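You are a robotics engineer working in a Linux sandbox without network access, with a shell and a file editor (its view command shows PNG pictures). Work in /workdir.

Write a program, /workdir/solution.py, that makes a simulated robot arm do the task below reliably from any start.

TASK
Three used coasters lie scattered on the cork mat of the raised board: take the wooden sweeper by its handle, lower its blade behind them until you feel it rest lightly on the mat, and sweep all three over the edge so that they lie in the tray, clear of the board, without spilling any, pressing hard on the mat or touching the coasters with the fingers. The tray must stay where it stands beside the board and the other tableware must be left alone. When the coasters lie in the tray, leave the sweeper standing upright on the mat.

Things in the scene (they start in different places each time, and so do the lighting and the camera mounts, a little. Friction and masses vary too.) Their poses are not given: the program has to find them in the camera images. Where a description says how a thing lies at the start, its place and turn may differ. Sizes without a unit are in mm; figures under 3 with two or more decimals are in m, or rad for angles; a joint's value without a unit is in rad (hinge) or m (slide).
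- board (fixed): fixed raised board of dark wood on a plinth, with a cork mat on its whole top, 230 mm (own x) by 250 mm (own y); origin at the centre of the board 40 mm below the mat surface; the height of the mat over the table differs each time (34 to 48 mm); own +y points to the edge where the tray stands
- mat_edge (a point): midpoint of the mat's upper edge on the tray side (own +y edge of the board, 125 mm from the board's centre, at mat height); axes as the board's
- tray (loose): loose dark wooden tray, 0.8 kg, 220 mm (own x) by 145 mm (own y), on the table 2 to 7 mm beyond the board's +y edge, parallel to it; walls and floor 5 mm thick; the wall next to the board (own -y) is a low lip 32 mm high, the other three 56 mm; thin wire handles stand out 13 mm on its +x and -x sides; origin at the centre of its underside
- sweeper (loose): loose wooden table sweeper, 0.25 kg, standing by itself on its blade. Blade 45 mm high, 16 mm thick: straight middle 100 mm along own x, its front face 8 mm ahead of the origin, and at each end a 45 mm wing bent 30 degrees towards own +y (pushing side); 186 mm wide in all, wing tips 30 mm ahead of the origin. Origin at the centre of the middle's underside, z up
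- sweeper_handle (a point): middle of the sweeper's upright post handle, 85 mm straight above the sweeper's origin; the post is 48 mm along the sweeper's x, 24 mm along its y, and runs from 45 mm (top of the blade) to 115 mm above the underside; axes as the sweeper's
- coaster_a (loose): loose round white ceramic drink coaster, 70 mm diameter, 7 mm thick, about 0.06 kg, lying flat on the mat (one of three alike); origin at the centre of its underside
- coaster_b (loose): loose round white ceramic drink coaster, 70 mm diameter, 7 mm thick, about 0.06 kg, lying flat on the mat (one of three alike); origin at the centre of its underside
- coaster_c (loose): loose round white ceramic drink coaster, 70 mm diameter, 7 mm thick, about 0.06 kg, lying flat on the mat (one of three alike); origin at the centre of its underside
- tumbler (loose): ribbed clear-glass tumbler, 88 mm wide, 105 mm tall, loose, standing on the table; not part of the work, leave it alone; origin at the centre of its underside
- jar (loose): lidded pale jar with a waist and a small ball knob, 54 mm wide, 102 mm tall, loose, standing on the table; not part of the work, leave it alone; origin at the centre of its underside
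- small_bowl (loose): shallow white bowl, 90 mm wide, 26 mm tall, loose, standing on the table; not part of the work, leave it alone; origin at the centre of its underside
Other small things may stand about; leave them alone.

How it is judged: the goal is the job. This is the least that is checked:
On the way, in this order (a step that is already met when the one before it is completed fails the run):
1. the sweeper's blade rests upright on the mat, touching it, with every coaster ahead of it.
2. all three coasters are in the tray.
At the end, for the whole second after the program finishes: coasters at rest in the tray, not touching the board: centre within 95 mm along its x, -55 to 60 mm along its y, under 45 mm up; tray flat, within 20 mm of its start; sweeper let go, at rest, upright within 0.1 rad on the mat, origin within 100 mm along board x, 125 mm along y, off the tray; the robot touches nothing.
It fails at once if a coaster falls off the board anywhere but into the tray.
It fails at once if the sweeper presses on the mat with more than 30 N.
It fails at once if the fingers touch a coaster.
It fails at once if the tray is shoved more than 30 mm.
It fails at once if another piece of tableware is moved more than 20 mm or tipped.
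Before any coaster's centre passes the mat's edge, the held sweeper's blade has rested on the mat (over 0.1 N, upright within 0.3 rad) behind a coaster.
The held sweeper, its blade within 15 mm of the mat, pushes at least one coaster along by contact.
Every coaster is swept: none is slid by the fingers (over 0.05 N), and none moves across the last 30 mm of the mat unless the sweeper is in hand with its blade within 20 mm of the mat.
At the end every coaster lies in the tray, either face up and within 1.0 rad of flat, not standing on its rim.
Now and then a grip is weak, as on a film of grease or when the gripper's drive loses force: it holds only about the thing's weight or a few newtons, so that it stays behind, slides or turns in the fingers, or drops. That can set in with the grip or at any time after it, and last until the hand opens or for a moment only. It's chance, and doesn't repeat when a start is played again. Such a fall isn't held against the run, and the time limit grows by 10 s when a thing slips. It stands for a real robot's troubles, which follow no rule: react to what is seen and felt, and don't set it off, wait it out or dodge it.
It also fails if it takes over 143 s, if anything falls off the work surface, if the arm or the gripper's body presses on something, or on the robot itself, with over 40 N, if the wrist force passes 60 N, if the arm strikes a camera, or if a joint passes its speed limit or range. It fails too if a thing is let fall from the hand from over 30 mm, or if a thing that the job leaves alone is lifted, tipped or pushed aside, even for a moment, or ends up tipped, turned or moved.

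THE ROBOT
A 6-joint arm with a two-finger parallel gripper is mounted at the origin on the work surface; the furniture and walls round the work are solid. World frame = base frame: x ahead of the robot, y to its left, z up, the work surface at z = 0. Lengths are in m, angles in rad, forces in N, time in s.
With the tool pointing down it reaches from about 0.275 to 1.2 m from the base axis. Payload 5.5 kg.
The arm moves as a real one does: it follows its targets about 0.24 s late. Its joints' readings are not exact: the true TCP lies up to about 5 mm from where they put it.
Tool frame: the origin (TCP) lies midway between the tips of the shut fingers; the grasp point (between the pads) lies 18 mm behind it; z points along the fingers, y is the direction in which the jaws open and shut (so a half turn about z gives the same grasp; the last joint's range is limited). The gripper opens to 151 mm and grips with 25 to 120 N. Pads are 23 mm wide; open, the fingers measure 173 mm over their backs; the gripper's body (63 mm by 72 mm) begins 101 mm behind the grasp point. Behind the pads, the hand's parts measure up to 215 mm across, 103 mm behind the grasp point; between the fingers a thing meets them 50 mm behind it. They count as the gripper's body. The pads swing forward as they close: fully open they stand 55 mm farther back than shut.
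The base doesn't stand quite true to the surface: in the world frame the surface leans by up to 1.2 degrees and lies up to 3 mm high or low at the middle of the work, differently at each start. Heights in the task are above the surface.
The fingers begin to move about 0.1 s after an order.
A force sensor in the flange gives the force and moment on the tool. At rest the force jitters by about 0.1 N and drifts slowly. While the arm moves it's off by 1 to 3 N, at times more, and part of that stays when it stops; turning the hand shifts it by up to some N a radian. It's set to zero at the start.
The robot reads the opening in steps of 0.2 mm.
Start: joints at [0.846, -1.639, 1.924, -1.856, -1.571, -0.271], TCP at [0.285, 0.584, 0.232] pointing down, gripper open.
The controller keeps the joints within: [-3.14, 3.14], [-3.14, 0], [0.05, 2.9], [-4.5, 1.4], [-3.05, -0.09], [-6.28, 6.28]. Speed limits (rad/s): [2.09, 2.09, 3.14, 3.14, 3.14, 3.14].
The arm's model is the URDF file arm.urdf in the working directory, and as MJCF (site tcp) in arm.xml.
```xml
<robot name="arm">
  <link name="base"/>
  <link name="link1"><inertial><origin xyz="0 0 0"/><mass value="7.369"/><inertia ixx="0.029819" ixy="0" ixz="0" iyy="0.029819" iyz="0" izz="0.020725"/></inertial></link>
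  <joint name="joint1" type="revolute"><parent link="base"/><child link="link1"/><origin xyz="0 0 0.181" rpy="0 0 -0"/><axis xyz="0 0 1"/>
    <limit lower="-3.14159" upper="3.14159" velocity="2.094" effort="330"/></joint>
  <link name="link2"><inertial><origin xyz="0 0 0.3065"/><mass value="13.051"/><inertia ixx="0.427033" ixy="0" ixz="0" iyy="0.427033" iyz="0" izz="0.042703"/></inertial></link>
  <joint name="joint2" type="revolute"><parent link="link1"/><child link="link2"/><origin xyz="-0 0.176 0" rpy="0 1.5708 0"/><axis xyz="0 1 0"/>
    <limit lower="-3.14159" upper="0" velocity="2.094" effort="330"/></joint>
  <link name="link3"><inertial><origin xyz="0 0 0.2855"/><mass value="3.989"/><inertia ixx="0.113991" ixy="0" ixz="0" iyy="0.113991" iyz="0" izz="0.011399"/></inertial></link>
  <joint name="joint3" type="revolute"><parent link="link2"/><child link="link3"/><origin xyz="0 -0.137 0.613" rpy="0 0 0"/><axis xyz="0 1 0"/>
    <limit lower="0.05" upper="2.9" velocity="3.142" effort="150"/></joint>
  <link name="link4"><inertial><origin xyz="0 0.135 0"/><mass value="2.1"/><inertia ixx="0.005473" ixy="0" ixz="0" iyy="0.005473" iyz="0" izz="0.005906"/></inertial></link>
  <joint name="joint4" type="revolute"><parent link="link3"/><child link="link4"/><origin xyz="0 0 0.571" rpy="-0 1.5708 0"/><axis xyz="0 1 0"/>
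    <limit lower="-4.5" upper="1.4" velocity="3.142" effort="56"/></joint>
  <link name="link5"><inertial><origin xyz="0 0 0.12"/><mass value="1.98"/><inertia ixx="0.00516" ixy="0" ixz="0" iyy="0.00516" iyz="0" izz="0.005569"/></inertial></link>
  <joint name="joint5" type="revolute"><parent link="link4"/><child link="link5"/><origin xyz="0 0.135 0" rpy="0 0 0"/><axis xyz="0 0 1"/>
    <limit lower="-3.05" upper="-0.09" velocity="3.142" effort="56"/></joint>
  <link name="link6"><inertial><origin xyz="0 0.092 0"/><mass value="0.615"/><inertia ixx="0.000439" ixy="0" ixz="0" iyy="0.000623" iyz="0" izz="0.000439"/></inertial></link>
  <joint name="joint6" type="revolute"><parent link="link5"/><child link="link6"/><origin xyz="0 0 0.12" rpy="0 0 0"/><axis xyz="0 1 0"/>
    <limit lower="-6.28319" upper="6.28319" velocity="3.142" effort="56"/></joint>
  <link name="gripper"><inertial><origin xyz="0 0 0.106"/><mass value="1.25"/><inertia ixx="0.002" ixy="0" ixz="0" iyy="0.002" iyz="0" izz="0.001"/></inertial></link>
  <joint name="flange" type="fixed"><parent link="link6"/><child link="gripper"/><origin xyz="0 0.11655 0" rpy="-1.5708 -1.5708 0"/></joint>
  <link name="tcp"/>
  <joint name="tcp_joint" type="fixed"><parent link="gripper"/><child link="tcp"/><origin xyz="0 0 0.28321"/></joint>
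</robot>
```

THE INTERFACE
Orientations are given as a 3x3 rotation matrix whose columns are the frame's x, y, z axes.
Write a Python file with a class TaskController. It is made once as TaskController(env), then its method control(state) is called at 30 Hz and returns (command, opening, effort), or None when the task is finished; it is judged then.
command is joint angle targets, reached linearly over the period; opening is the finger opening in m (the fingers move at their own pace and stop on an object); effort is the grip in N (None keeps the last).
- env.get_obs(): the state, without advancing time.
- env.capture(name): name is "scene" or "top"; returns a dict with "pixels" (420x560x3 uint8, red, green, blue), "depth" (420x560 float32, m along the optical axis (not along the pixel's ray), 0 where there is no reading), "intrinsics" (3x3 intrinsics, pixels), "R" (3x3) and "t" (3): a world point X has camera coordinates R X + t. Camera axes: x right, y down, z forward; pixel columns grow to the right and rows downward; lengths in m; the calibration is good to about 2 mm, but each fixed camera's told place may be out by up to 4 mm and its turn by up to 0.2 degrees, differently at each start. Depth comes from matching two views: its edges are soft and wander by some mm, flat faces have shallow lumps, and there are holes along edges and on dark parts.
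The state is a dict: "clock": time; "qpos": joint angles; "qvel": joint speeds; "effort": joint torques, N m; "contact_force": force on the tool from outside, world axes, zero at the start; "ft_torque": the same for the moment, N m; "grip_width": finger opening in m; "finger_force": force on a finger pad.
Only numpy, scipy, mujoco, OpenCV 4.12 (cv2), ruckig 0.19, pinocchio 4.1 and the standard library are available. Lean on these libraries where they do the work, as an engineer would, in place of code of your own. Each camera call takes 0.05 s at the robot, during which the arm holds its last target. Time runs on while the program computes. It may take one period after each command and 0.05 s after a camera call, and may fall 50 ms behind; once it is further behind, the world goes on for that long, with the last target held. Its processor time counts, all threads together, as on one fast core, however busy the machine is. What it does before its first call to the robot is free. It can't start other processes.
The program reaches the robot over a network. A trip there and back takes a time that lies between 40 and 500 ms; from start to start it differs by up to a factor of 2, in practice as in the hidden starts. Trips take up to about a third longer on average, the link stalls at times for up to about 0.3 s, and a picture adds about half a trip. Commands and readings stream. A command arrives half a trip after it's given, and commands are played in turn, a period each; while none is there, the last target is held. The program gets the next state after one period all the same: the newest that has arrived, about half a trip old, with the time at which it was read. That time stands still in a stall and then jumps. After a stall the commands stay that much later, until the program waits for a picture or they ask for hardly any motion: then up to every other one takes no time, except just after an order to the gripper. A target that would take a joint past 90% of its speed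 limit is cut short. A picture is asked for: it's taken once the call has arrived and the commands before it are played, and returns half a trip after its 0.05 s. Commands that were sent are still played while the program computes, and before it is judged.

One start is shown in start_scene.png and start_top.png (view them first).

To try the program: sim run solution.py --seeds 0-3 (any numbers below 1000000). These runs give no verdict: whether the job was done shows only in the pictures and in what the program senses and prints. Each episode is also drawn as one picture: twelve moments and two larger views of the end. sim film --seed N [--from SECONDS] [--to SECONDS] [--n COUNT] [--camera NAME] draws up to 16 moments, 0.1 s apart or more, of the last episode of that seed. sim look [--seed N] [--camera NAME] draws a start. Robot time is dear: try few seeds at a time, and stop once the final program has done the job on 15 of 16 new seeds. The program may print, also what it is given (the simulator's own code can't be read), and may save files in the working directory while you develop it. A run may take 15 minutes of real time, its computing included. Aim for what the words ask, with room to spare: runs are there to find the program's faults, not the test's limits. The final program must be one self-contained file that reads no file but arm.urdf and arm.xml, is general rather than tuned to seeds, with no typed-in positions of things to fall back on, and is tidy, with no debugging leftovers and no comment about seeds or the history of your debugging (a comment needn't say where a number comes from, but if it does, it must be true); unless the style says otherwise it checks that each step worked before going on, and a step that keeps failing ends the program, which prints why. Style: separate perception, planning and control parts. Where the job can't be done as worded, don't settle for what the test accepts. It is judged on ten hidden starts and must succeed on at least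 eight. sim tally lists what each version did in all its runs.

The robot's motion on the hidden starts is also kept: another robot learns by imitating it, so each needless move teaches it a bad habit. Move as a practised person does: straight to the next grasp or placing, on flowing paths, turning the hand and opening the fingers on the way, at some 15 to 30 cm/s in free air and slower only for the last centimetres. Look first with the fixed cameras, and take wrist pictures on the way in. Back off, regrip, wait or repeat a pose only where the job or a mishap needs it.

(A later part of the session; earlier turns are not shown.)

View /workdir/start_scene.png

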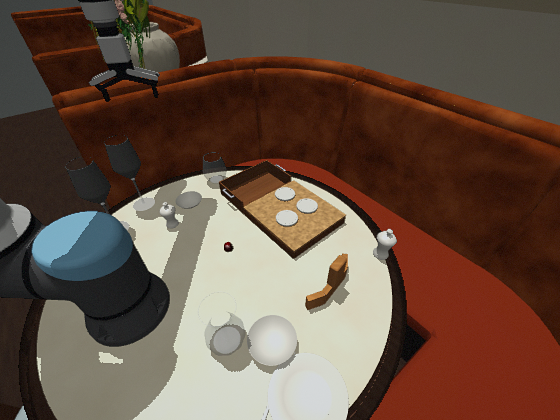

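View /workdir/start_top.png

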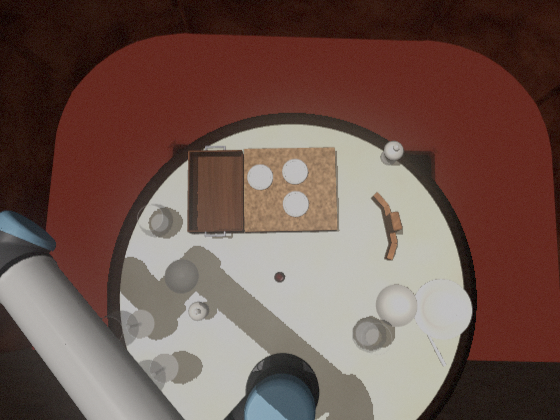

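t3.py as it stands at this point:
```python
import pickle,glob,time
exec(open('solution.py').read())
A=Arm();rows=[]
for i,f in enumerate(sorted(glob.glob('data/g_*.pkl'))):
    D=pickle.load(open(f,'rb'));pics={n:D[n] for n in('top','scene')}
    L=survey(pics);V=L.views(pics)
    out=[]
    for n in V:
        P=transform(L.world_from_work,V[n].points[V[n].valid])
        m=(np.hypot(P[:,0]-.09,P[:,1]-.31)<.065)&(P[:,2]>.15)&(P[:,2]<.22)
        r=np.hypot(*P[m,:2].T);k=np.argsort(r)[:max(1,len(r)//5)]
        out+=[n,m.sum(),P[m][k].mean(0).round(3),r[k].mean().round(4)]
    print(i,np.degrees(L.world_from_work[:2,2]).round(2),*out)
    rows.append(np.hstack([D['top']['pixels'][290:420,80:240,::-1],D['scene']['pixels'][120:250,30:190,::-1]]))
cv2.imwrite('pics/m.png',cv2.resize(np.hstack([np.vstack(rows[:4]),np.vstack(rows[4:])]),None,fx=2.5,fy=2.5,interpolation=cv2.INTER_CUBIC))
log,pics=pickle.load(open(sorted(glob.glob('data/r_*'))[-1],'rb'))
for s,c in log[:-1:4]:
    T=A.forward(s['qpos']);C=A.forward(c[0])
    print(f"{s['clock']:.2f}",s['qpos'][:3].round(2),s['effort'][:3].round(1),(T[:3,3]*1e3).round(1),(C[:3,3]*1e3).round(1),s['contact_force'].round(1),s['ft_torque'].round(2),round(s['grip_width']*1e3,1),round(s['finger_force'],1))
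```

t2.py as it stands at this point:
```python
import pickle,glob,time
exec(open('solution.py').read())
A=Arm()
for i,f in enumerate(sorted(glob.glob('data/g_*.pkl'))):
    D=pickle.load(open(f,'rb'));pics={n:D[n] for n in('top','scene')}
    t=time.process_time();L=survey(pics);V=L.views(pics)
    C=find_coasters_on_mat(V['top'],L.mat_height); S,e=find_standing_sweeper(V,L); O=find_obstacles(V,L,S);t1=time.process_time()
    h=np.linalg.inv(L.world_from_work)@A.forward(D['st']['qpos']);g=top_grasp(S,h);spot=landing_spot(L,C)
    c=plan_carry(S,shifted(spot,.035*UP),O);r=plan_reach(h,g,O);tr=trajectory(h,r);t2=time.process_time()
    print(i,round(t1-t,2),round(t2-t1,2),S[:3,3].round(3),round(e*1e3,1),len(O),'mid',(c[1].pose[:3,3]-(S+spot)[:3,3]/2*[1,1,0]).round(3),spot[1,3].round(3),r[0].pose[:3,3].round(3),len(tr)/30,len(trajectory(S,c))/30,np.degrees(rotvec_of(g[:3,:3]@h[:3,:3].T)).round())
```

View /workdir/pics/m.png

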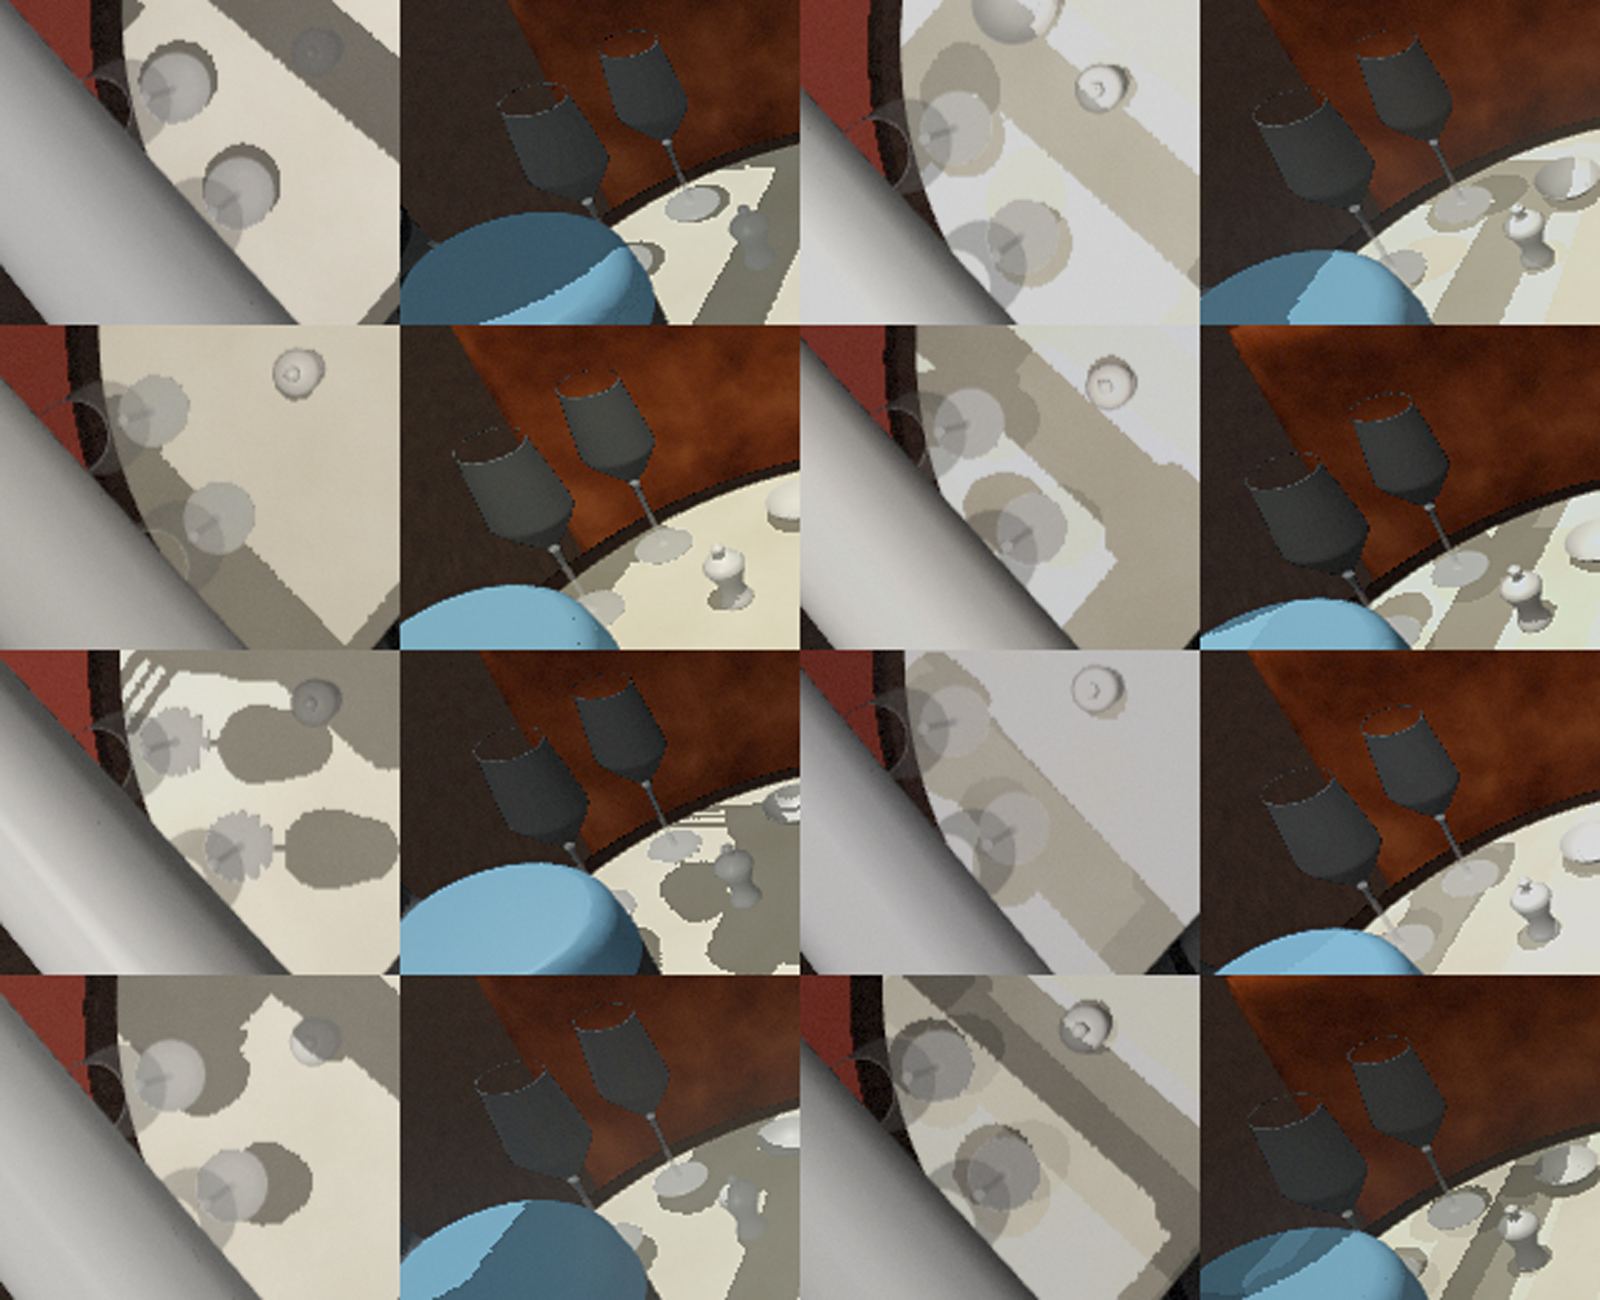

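```bash
cd /workdir; cat > probe.py <<'E'
import numpy as np, pickle
class TaskController:
    def __init__(s, env): s.env=env; s.g=None
    def run(s,q):
        out=[]
        for goal in ([-0.9,-1.57,1.6,-1.6,-1.571,-0.271],[-1.25,-1.2,1.3,-1.67,-1.571,-0.271]):
            goal=np.array(goal);n=int(abs(goal-q).max()*45)+20
            for k in range(n+1):
                u=k/n; yield q+(goal-q)*(3*u*u-2*u**3)
            q=goal
            for k in range(15): yield q
            for c in('top','scene'):
                p=s.env.capture(c); out.append((c,s.env.get_obs(),p))
            pickle.dump(out,open('/workdir/data/probe.pkl','wb'))
    def control(s, st):
        if s.g is None: s.g=s.run(np.array(st['qpos']))
        q=next(s.g,None)
        return None if q is None else (q,0.07,None)
E
sim run probe.py --seeds 1; cat > t4.py <<'E'
import pickle,glob
exec(open('solution.py').read())
A=Arm();ims=[];PP=[]
for n,s,c in pickle.load(open('data/probe.pkl','rb')):
    A.forward(s['qpos']);F=pose(A.data.body('link2').xpos,A.data.body('link2').xmat.reshape(3,3));V=View(c,F)
    ctr=V.project(np.array([0,0,0.]));im=cv2.resize(c['pixels'][...,::-1],None,fx=5,fy=5,interpolation=cv2.INTER_CUBIC)
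    a=np.linspace(0,6.283,60)
    for y in(.07,.09): cv2.polylines(im,[((V.project(np.c_[.075*np.cos(a),a*0+y,.075*np.sin(a)])+.5)*5).astype('i4')],True,(0,255,0),1)
    ims.append(cv2.getRectSubPix(im,(800,700),tuple(map(float,ctr*5))))
    P=V.points[V.valid];blue=(V.hsv[V.valid][:,0]>90)&(V.hsv[V.valid][:,1]>60)
    m=(np.hypot(P[:,0],P[:,2])<.12)&(P[:,1]>-.05)&(P[:,1]<.12);PP.append((P[m],blue[m]))
cv2.imwrite('pics/m.png',np.vstack([np.hstack(ims[:2]),np.hstack(ims[2:])]))
im=np.full((800,1600,3),255,'u1')
for k in range(-10,11):
    cv2.line(im,(0,400+k*30),(1600,400+k*30),(200,200,200) if k else (0,0,0))
    for o in(400,1200):cv2.line(im,(o+k*30,0),(o+k*30,800),(200,200,200) if k else (0,0,0))
for P,b in PP:
    for p,bb in zip(P,b):
        for o,j in((400,2),(1200,0)): cv2.circle(im,(int(o+p[j]*3000),int(400-p[1]*3000)),1,(255,0,0) if bb else (60,60,60),-1)
cv2.imwrite('pics/m2.png',im)
E
python3 t4.py
```

View /workdir/pics/m.png

View /workdir/pics/m2.png

```text
seed 1: ran (9.68 s)
  peaks (forces smoothed over 0.04 s; joint_speed as a share of its limit): {'wrist_N': 2.09, 'joint_speed': 0.38}
seed 1 drawn, picture: /workdir/pics/film_11_1.png
1 run
```

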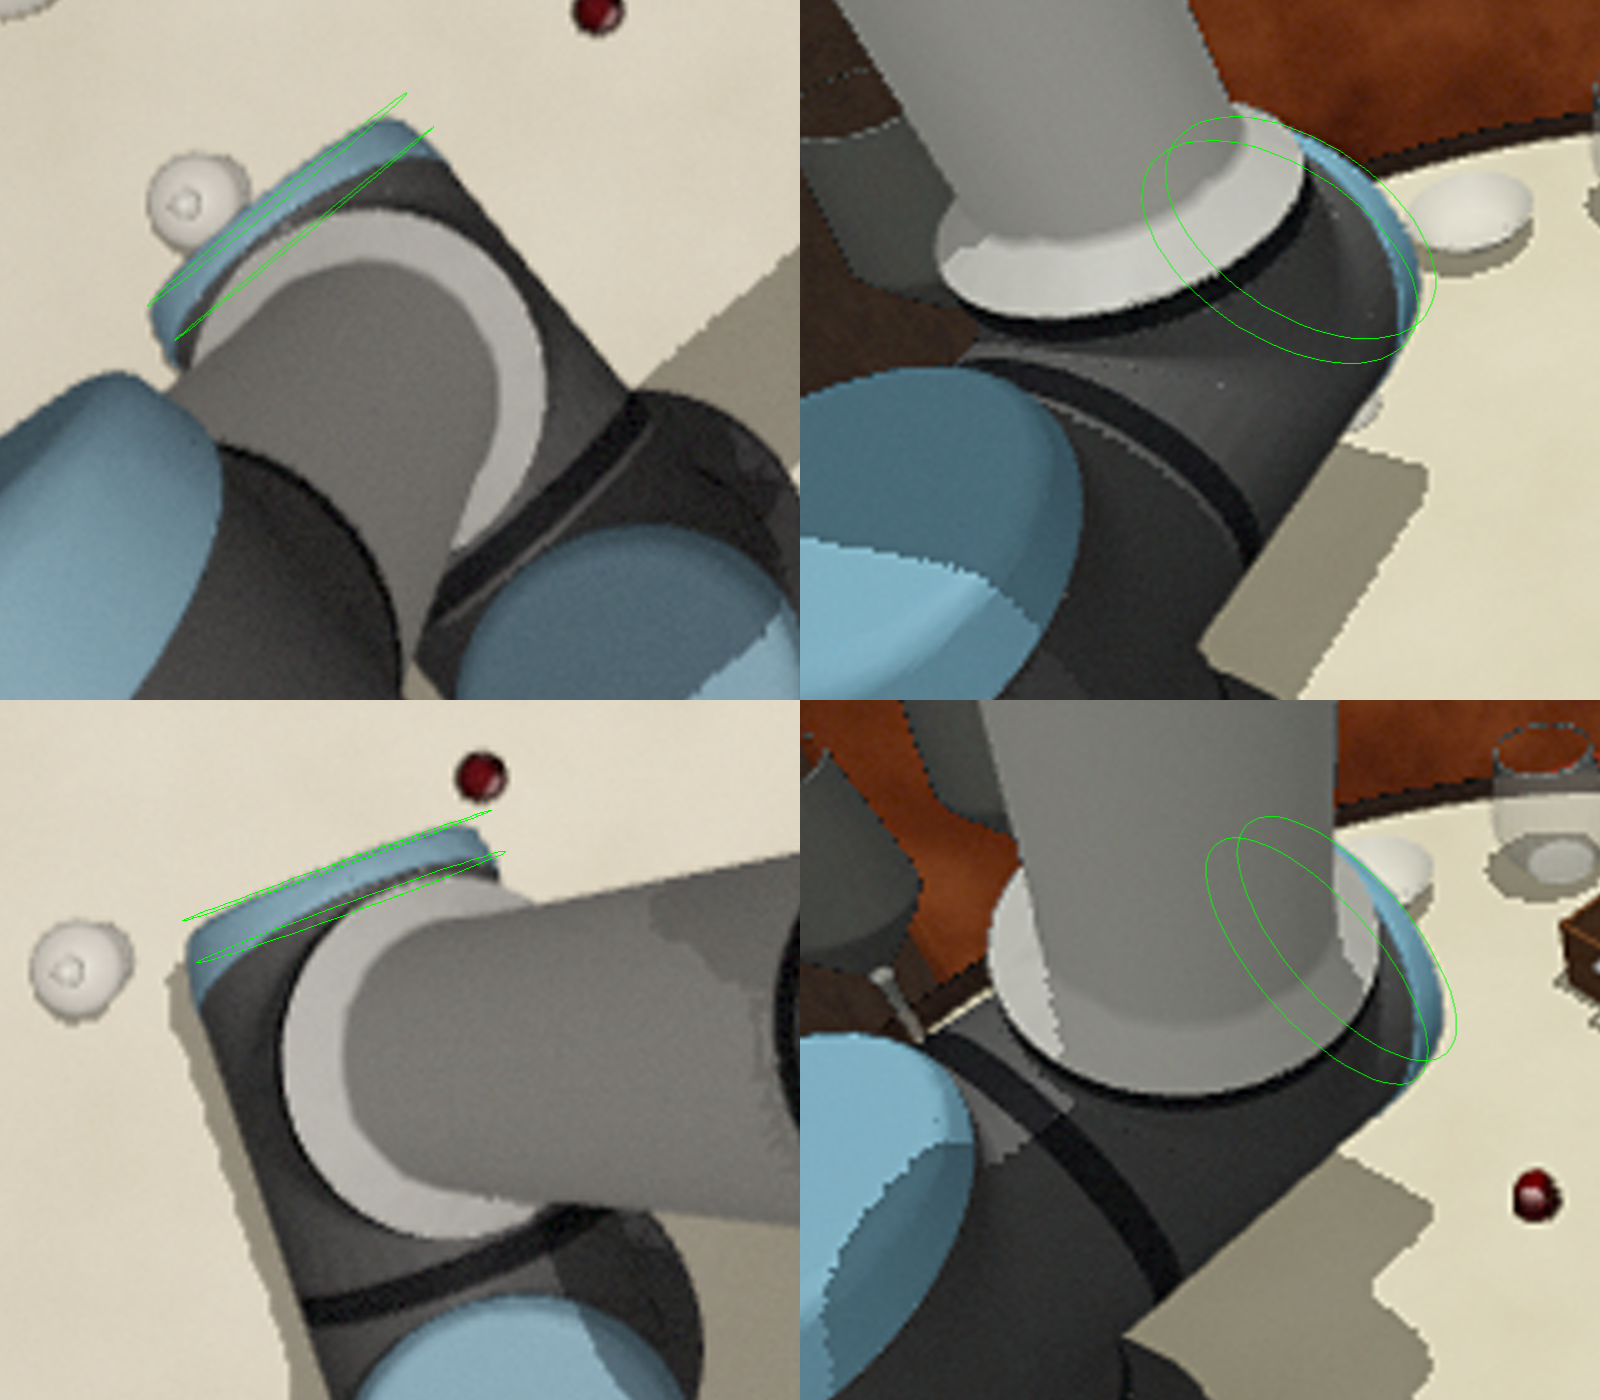

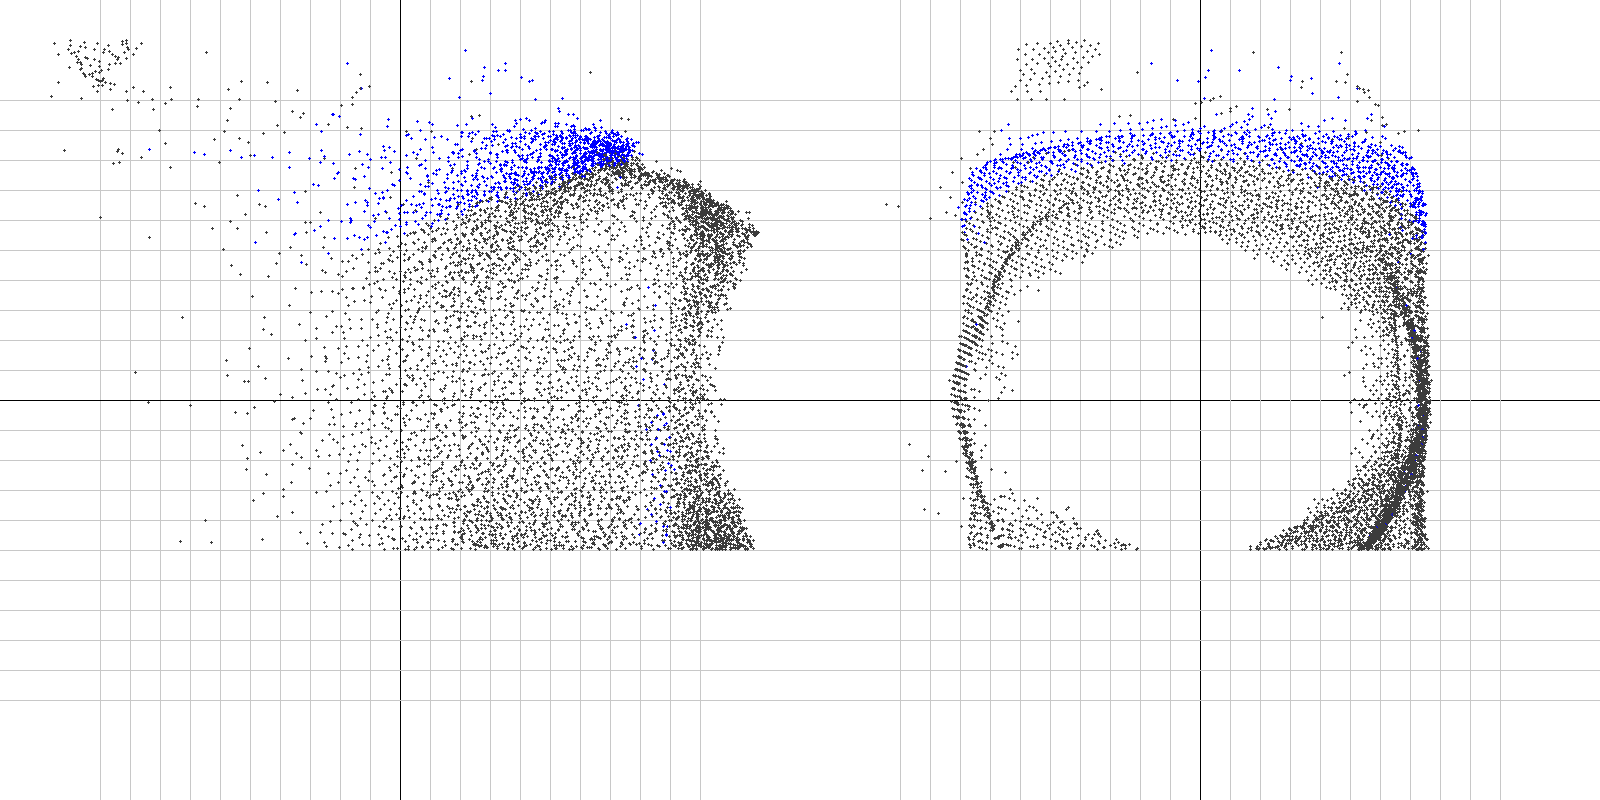

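```bash
cd /workdir; cat > probe.py <<'E'
import numpy as np
class TaskController:
    def __init__(s, env): s.env=env; s.g=None
    def run(s,q):
        side=1
        for q2 in (-1.4,-1.57,-1.68,-1.78,-1.88,-1.98,-2.08):
            q3=1.85-(q2+1.57)*.75
            for q1 in ((.3,-.7) if side>0 else (-.7,.3)):
                goal=np.array([q1,q2,q3,-1.571-q2-q3,-1.571,-.271]);n=int(abs(goal-q).max()*50)+12;rec=[]
                for k in range(n+1):
                    u=k/n; yield q+(goal-q)*(3*u*u-2*u**3)
                    rec.append((s.st['qpos'][0],s.st['qpos'][1],s.st['effort'][0]))
                q=goal
            for k in range(12): yield q
            print('passed',q2,round(s.st['clock'],1),np.round(rec,1)[::4,2])
            side=-side
    def control(s, st):
        s.st=st
        if s.g is None: s.g=s.run(np.array(st['qpos']))
        q=next(s.g,None)
        return None if q is None else (q,0.07,None)
E
sim run probe.py --seeds 7
```

```text
seed 7: stopped at 2.46 s: the arm or the gripper's body pressed on something with over 40 N (arm upper on glass_b_c1) (2.46 s)
  peaks (forces smoothed over 0.04 s; joint_speed as a share of its limit): {'wrist_N': 4.95, 'joint_speed': 0.28}
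seed 7 drawn, picture: /workdir/pics/film_12_7.png
1 run
```

```bash
cd /workdir; cat > t5.py <<'E'
import pickle,glob
exec(open('solution.py').read())
A=Arm();caps=[];gl=[]
for i,f in enumerate(sorted(glob.glob('data/g_*.pkl'))):
    D=pickle.load(open(f,'rb'));pics={n:D[n] for n in('top','scene')}
    L=survey(pics);V=L.views(pics)
    A.forward(D['st']['qpos']);R=A.data.body('link1').xmat.reshape(3,3)
    v=V['scene'];P=transform(L.world_from_work,v.points)
    m=morph((v.hsv[...,0]>90)&(v.hsv[...,0]<110)&(v.hsv[...,1]>50)&v.valid&(np.hypot(P[...,0],P[...,1])<.1),cv2.MORPH_ERODE,3)
    Q=P[m]@R-[0,0,.181];caps.append(Q)
    n=L.world_from_work[:3,2];Rt=turn(np.cross(UP,n))
    for k in V:
        P=transform(L.world_from_work,V[k].points)@Rt
        m=morph(V[k].valid&(np.hypot(P[...,0]-.055,P[...,1]-.31)<.06)&(P[...,2]>.1)&(P[...,2]<.27),cv2.MORPH_ERODE,5);gl.append(P[m])
G=np.vstack(gl)
for z in np.arange(.12,.25,.01):
    p=G[abs(G[:,2]-z)<.005]
    if len(p)>30:
        f=least_squares(lambda c:np.hypot(*(p[:,:2]-c[:2]).T)-c[2],[.055,.31,.04],loss='soft_l1',f_scale=.002);print(round(z,2),len(p),f.x.round(4),round(np.hypot(*f.x[:2])-f.x[2],4))
im=np.full((800,1600,3),255,'u1')
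for k in range(-13,14):
    cv2.line(im,(0,700-k*40),(1600,700-k*40),(200,200,200) if k else (0,0,0))
    for o in(400,1200):cv2.line(im,(o+k*40,0),(o+k*40,800),(200,200,200) if k else (0,0,0))
for p in caps[1]:
    for o,j in((400,1),(1200,0)):
        cv2.circle(im,(int(o+p[j]*4000),int(700-p[2]*4000)),1,(255,0,0) if abs(p[1-j])<.012 else (150,150,150),-1)
for p in G[::3]: cv2.circle(im,(int(400+np.hypot(p[0]-.057,p[1]-.315)*2000),int(720-p[2]*2800)),1,(0,0,255),-1) if 0 else 0
cv2.imwrite('pics/m2.png',im)
E
python3 t5.py
```

View /workdir/pics/m2.png

View /workdir/pics/film_12_7.png

```text
0.15 69 [0.0546 0.275  0.0088] 0.2715
0.16 185 [0.057  0.4857 0.2139] 0.2751
0.17 433 [0.0512 0.3161 0.0464] 0.2738
0.18 673 [0.051  0.3043 0.0349] 0.2737
0.19 850 [0.0507 0.3059 0.0355] 0.2746
0.2 1015 [0.0509 0.3056 0.0348] 0.275
0.21 1030 [0.0506 0.3076 0.0351] 0.2766
0.22 928 [0.0502 0.3078 0.0338] 0.278
0.23 846 [0.0513 0.3067 0.0317] 0.2792
0.24 495 [0.0523 0.3079 0.0315] 0.2808
```

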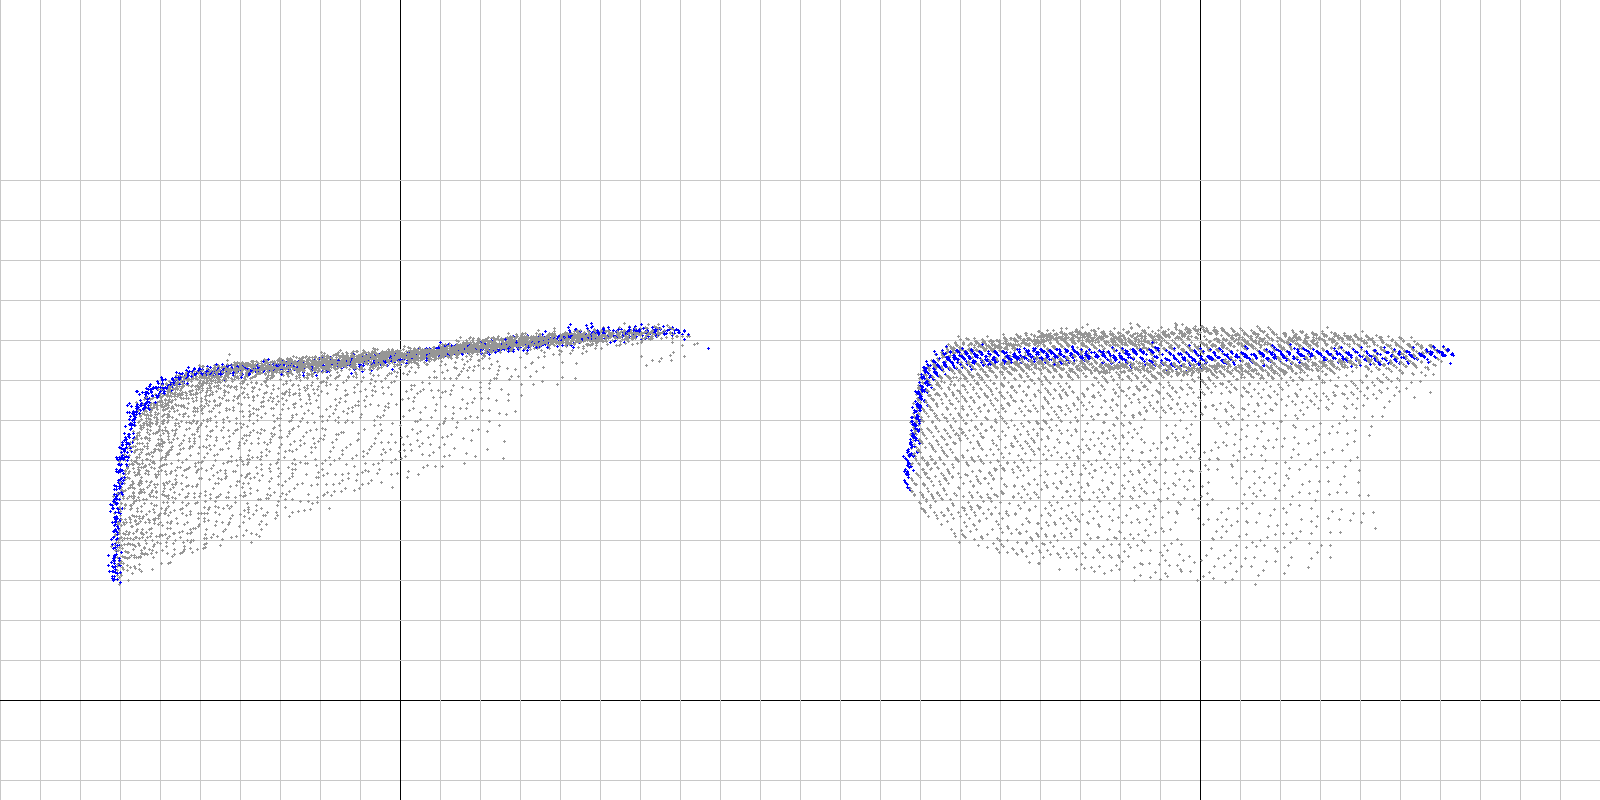

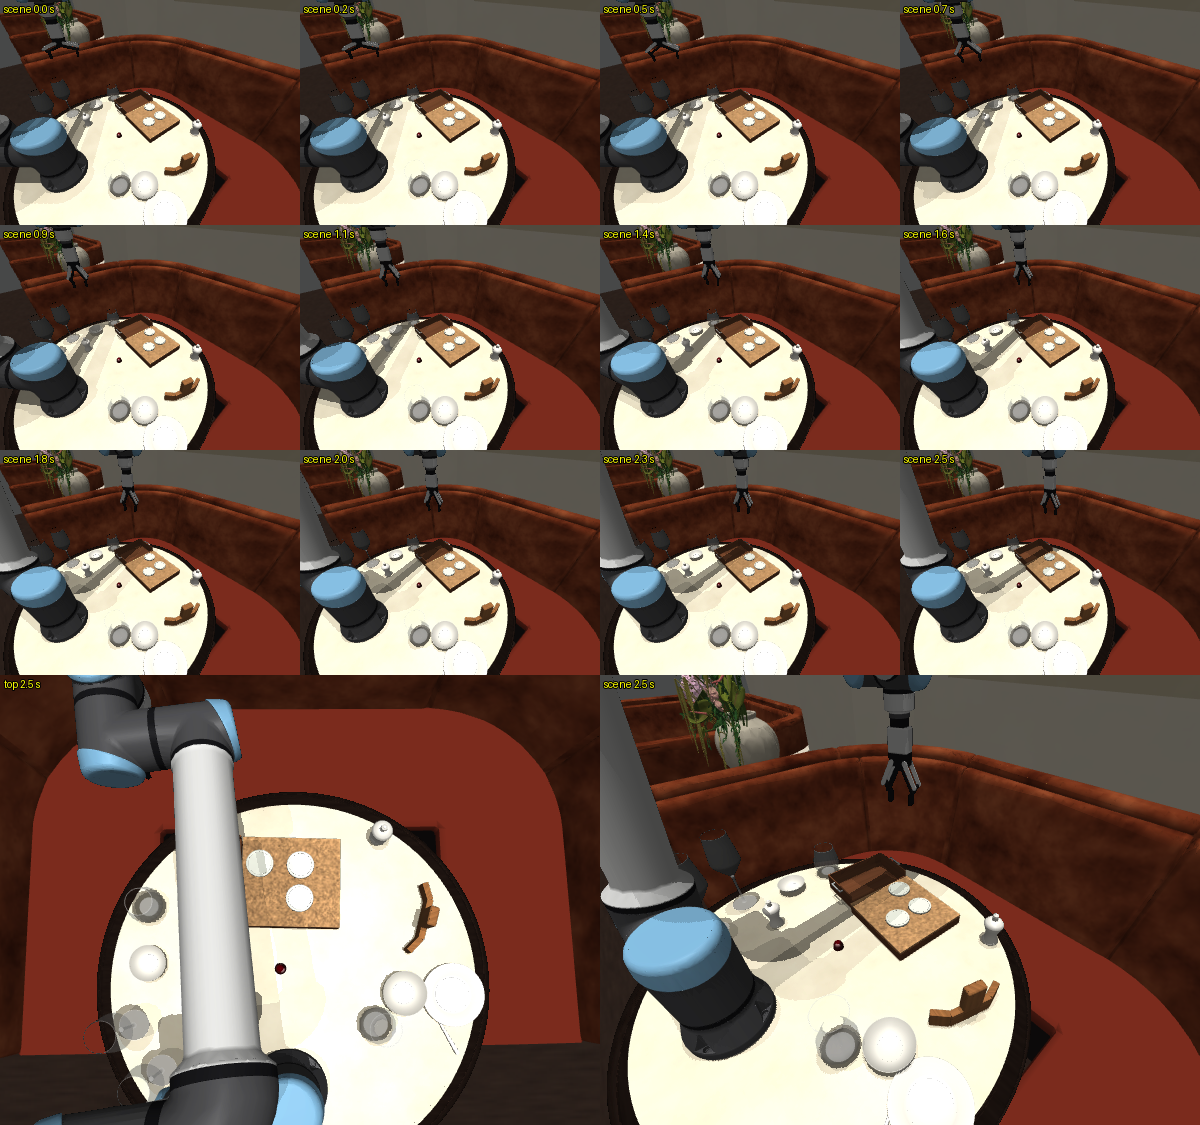

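```bash
cd /workdir; cat > probe.py <<'E'
import numpy as np
class TaskController:
    def __init__(s, env): s.env=env; s.g=None
    def run(s,q):
        plan=[(.3,-2.0),(-.18,-2.0),(-.18,-1.2)]
        a,b=-.18,-.68
        for q2 in (-1.2,-1.33,-1.45,-1.55,-1.65,-1.75,-1.85,-1.95):
            plan+=[(a,q2),(b,q2)];a,b=b,a
        for q1,q2 in plan:
            q3=1.85-(q2+1.57)*(.75 if q2<-1.57 else 1.3)
            goal=np.array([q1,q2,q3,-1.571-q2-q3,-1.571,-.271]);n=int(abs(goal-q).max()*50)+8
            for k in range(n+1):
                u=k/n; yield q+(goal-q)*(3*u*u-2*u**3)
                if k%3==0: s.rec.append(np.r_[s.st['clock'],s.st['qpos'][:2],s.st['effort'][0]].round(2).tolist())
            q=goal
            print(s.rec[-6:]); s.rec=[]
    def control(s, st):
        s.st=st
        if s.g is None: s.rec=[];s.g=s.run(np.array(st['qpos']))
        q=next(s.g,None)
        return None if q is None else (q,0.07,None)
E
sim run probe.py --seeds 7
```

```text
seed 7: stopped at 11.82 s: the arm or the gripper's body pressed on something with over 40 N (arm upper on glass_b_c1) (11.82 s)
  peaks (forces smoothed over 0.04 s; joint_speed as a share of its limit): {'wrist_N': 4.62, 'joint_speed': 0.34}
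  printed:
    [[0.38, 0.85, -1.64, -0.71], [0.46, 0.84, -1.64, -4.56], [0.57, 0.83, -1.65, -8.37], [0.67, 0.81, -1.66, -8.52], [0.77, 0.78, -1.69, 2.57], [0.88, 0.73, -1.71, -5.59]]
    [[1.48, 0.38, -1.95, 8.42], [1.57, 0.35, -1.97, 9.55], [1.67, 0.32, -1.98, 2.57], [1.76, 0.3, -1.99, -3.7], [1.87, 0.27, -2.0, -7.04], [1.98, 0.23, -2.0, -6.64]]
    [[3.17, -0.18, -1.9, -1.0], [3.28, -0.18, -1.85, 0.35], [3.37, -0.18, -1.8, -1.54], [3.48, -0.18, -1.73, -1.26], [3.57, -0.18, -1.68, -1.08], [3.67, -0.18, -1.61, -0.72]]
    [[3.71, -0.18, -1.58, -0.58], [3.8, -0.18, -1.51, -0.31], [3.92, -0.18, -1.43, -0.16]]
    [[4.61, -0.18, -1.2, -1.72], [4.69, -0.18, -1.2, -8.78], [4.82, -0.19, -1.2, -16.16], [4.92, -0.22, -1.2, -16.58], [5.01, -0.25, -1.2, -14.71], [5.11, -0.3, -1.2, -11.05]]
    [[5.14, -0.32, -1.2, -9.72], [5.22, -0.36, -1.2, -6.32], [5.29, -0.41, -1.2, -2.94], [5.43, -0.5, -1.2, 3.89], [5.52, -0.55, -1.2, 7.97], [5.64, -0.61, -1.2, 14.12]]
    [[6.3, -0.68, -1.3, -2.21], [6.41, -0.68, -1.32, 5.6], [6.51, -0.67, -1.32, 4.68], [6.62, -0.65, -1.33, 11.75], [6.71, -0.62, -1.33, 11.65], [6.81, -0.58, -1.33, 8.83]]
    [[6.84, -0.56, -1.33, 7.64], [6.93, -0.51, -1.33, 3.91], [7.05, -0.43, -1.33, -1.06], [7.13, -0.38, -1.33, -4.71], [7.23, -0.32, -1.33, -9.03], [7.32, -0.28, -1.33, -12.55]]
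    [[7.98, -0.18, -1.42, -4.11], [8.07, -0.18, -1.44, -9.73], [8.18, -0.19, -1.44, -12.8], [8.28, -0.22, -1.45, -4.8], [8.37, -0.24, -1.45, -11.68], [8.47, -0.28, -1.45, -10.99]]
    [[8.51, -0.3, -1.45, -9.76], [8.6, -0.35, -1.45, -6.14], [8.67, -0.39, -1.45, -3.59], [8.81, -0.48, -1.45, 2.13], [8.89, -0.53, -1.45, 5.55]]
    [[9.61, -0.68, -1.52, -1.1], [9.71, -0.68, -1.54, 3.77], [9.82, -0.67, -1.54, 9.11], [9.91, -0.65, -1.55, 10.32], [10.01, -0.62, -1.55, 9.32], [10.11, -0.57, -1.55, 6.91]]
    [[10.14, -0.56, -1.55, 5.93], [10.22, -0.51, -1.55, 3.56], [10.3, -0.46, -1.55, 0.78], [10.44, -0.37, -1.55, -4.34], [10.55, -0.31, -1.55, -8.17]]
seed 7 drawn, picture: /workdir/pics/film_13_7.png
1 run
```

```bash
cd /workdir; cat > t6.py <<'E'
import pickle,glob,numpy as np
from scipy.optimize import least_squares
from scipy.signal import lfilter
log,pics=pickle.load(open(sorted(glob.glob('data/r_*'))[0],'rb'))
t=np.array([s['clock'] for s,c in log[:-1]]);q=np.array([s['qpos'] for s,c in log[:-1]]);c=np.array([c[0] for s,c in log[:-1]])
print(np.percentile(np.diff(t),[0,5,50,95,99,100]), (np.diff(t)==0).mean())
for a,b in((15.9,18.2),(7.2,9.5),(4.5,7)):
    k=np.where((t>a)&(t<b))[0]; k0=np.arange(k[0]-30,k[-1]);tc=t[k[0]]+(k0-k[0])/30
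    g=np.arange(tc[0],tc[-1]+.1,.002)
    def f(p):
        r=[]
        for j in range(3):
            x=np.interp(g-p[0],tc,c[k0,j]);x0=x[0];x=x-x0
            for T in p[1:]:
                al=np.exp(-.002/abs(T));x=lfilter([1-al],[1,-al],x)
            r.append((np.interp(t[k],g,x+x0)-q[k,j])[15:])
        return np.concatenate(r)
    F=least_squares(f,[.4,.1,.05]);print(F.x,F.fun.std())
for n,s,p in pics: print(n,s['clock'])
E
python3 t6.py; python3 - <<'E'
import pickle,glob,numpy as np,cv2
log,pics=pickle.load(open(sorted(glob.glob('/workdir/data/r_*'))[0],'rb'))
cv2.imwrite('/workdir/pics/m.png',cv2.resize(np.vstack([np.hstack([pics[i][2]['pixels'][90:290,150:450,::-1] for i in r]) for r in((2,4,6),(3,5,7))]),None,fx=2,fy=2,interpolation=cv2.INTER_CUBIC))
E
```

View /workdir/pics/m.png

```text
[0.     0.0166 0.0333 0.05   0.0834 1.5834] 0.010752688172043012
[0.52324302 0.09135122 0.1164097 ] 0.00015822716328387835
[0.53092033 0.13148006 0.06924894] 0.0001630977647152958
[ 0.55062776  0.13390161 -0.06368372] 7.867604785332359e-05
top 0.475
scene 1.1833
scene 10.2583
top 10.975
scene 18.975
top 19.7
scene 26.95
top 27.6833
```

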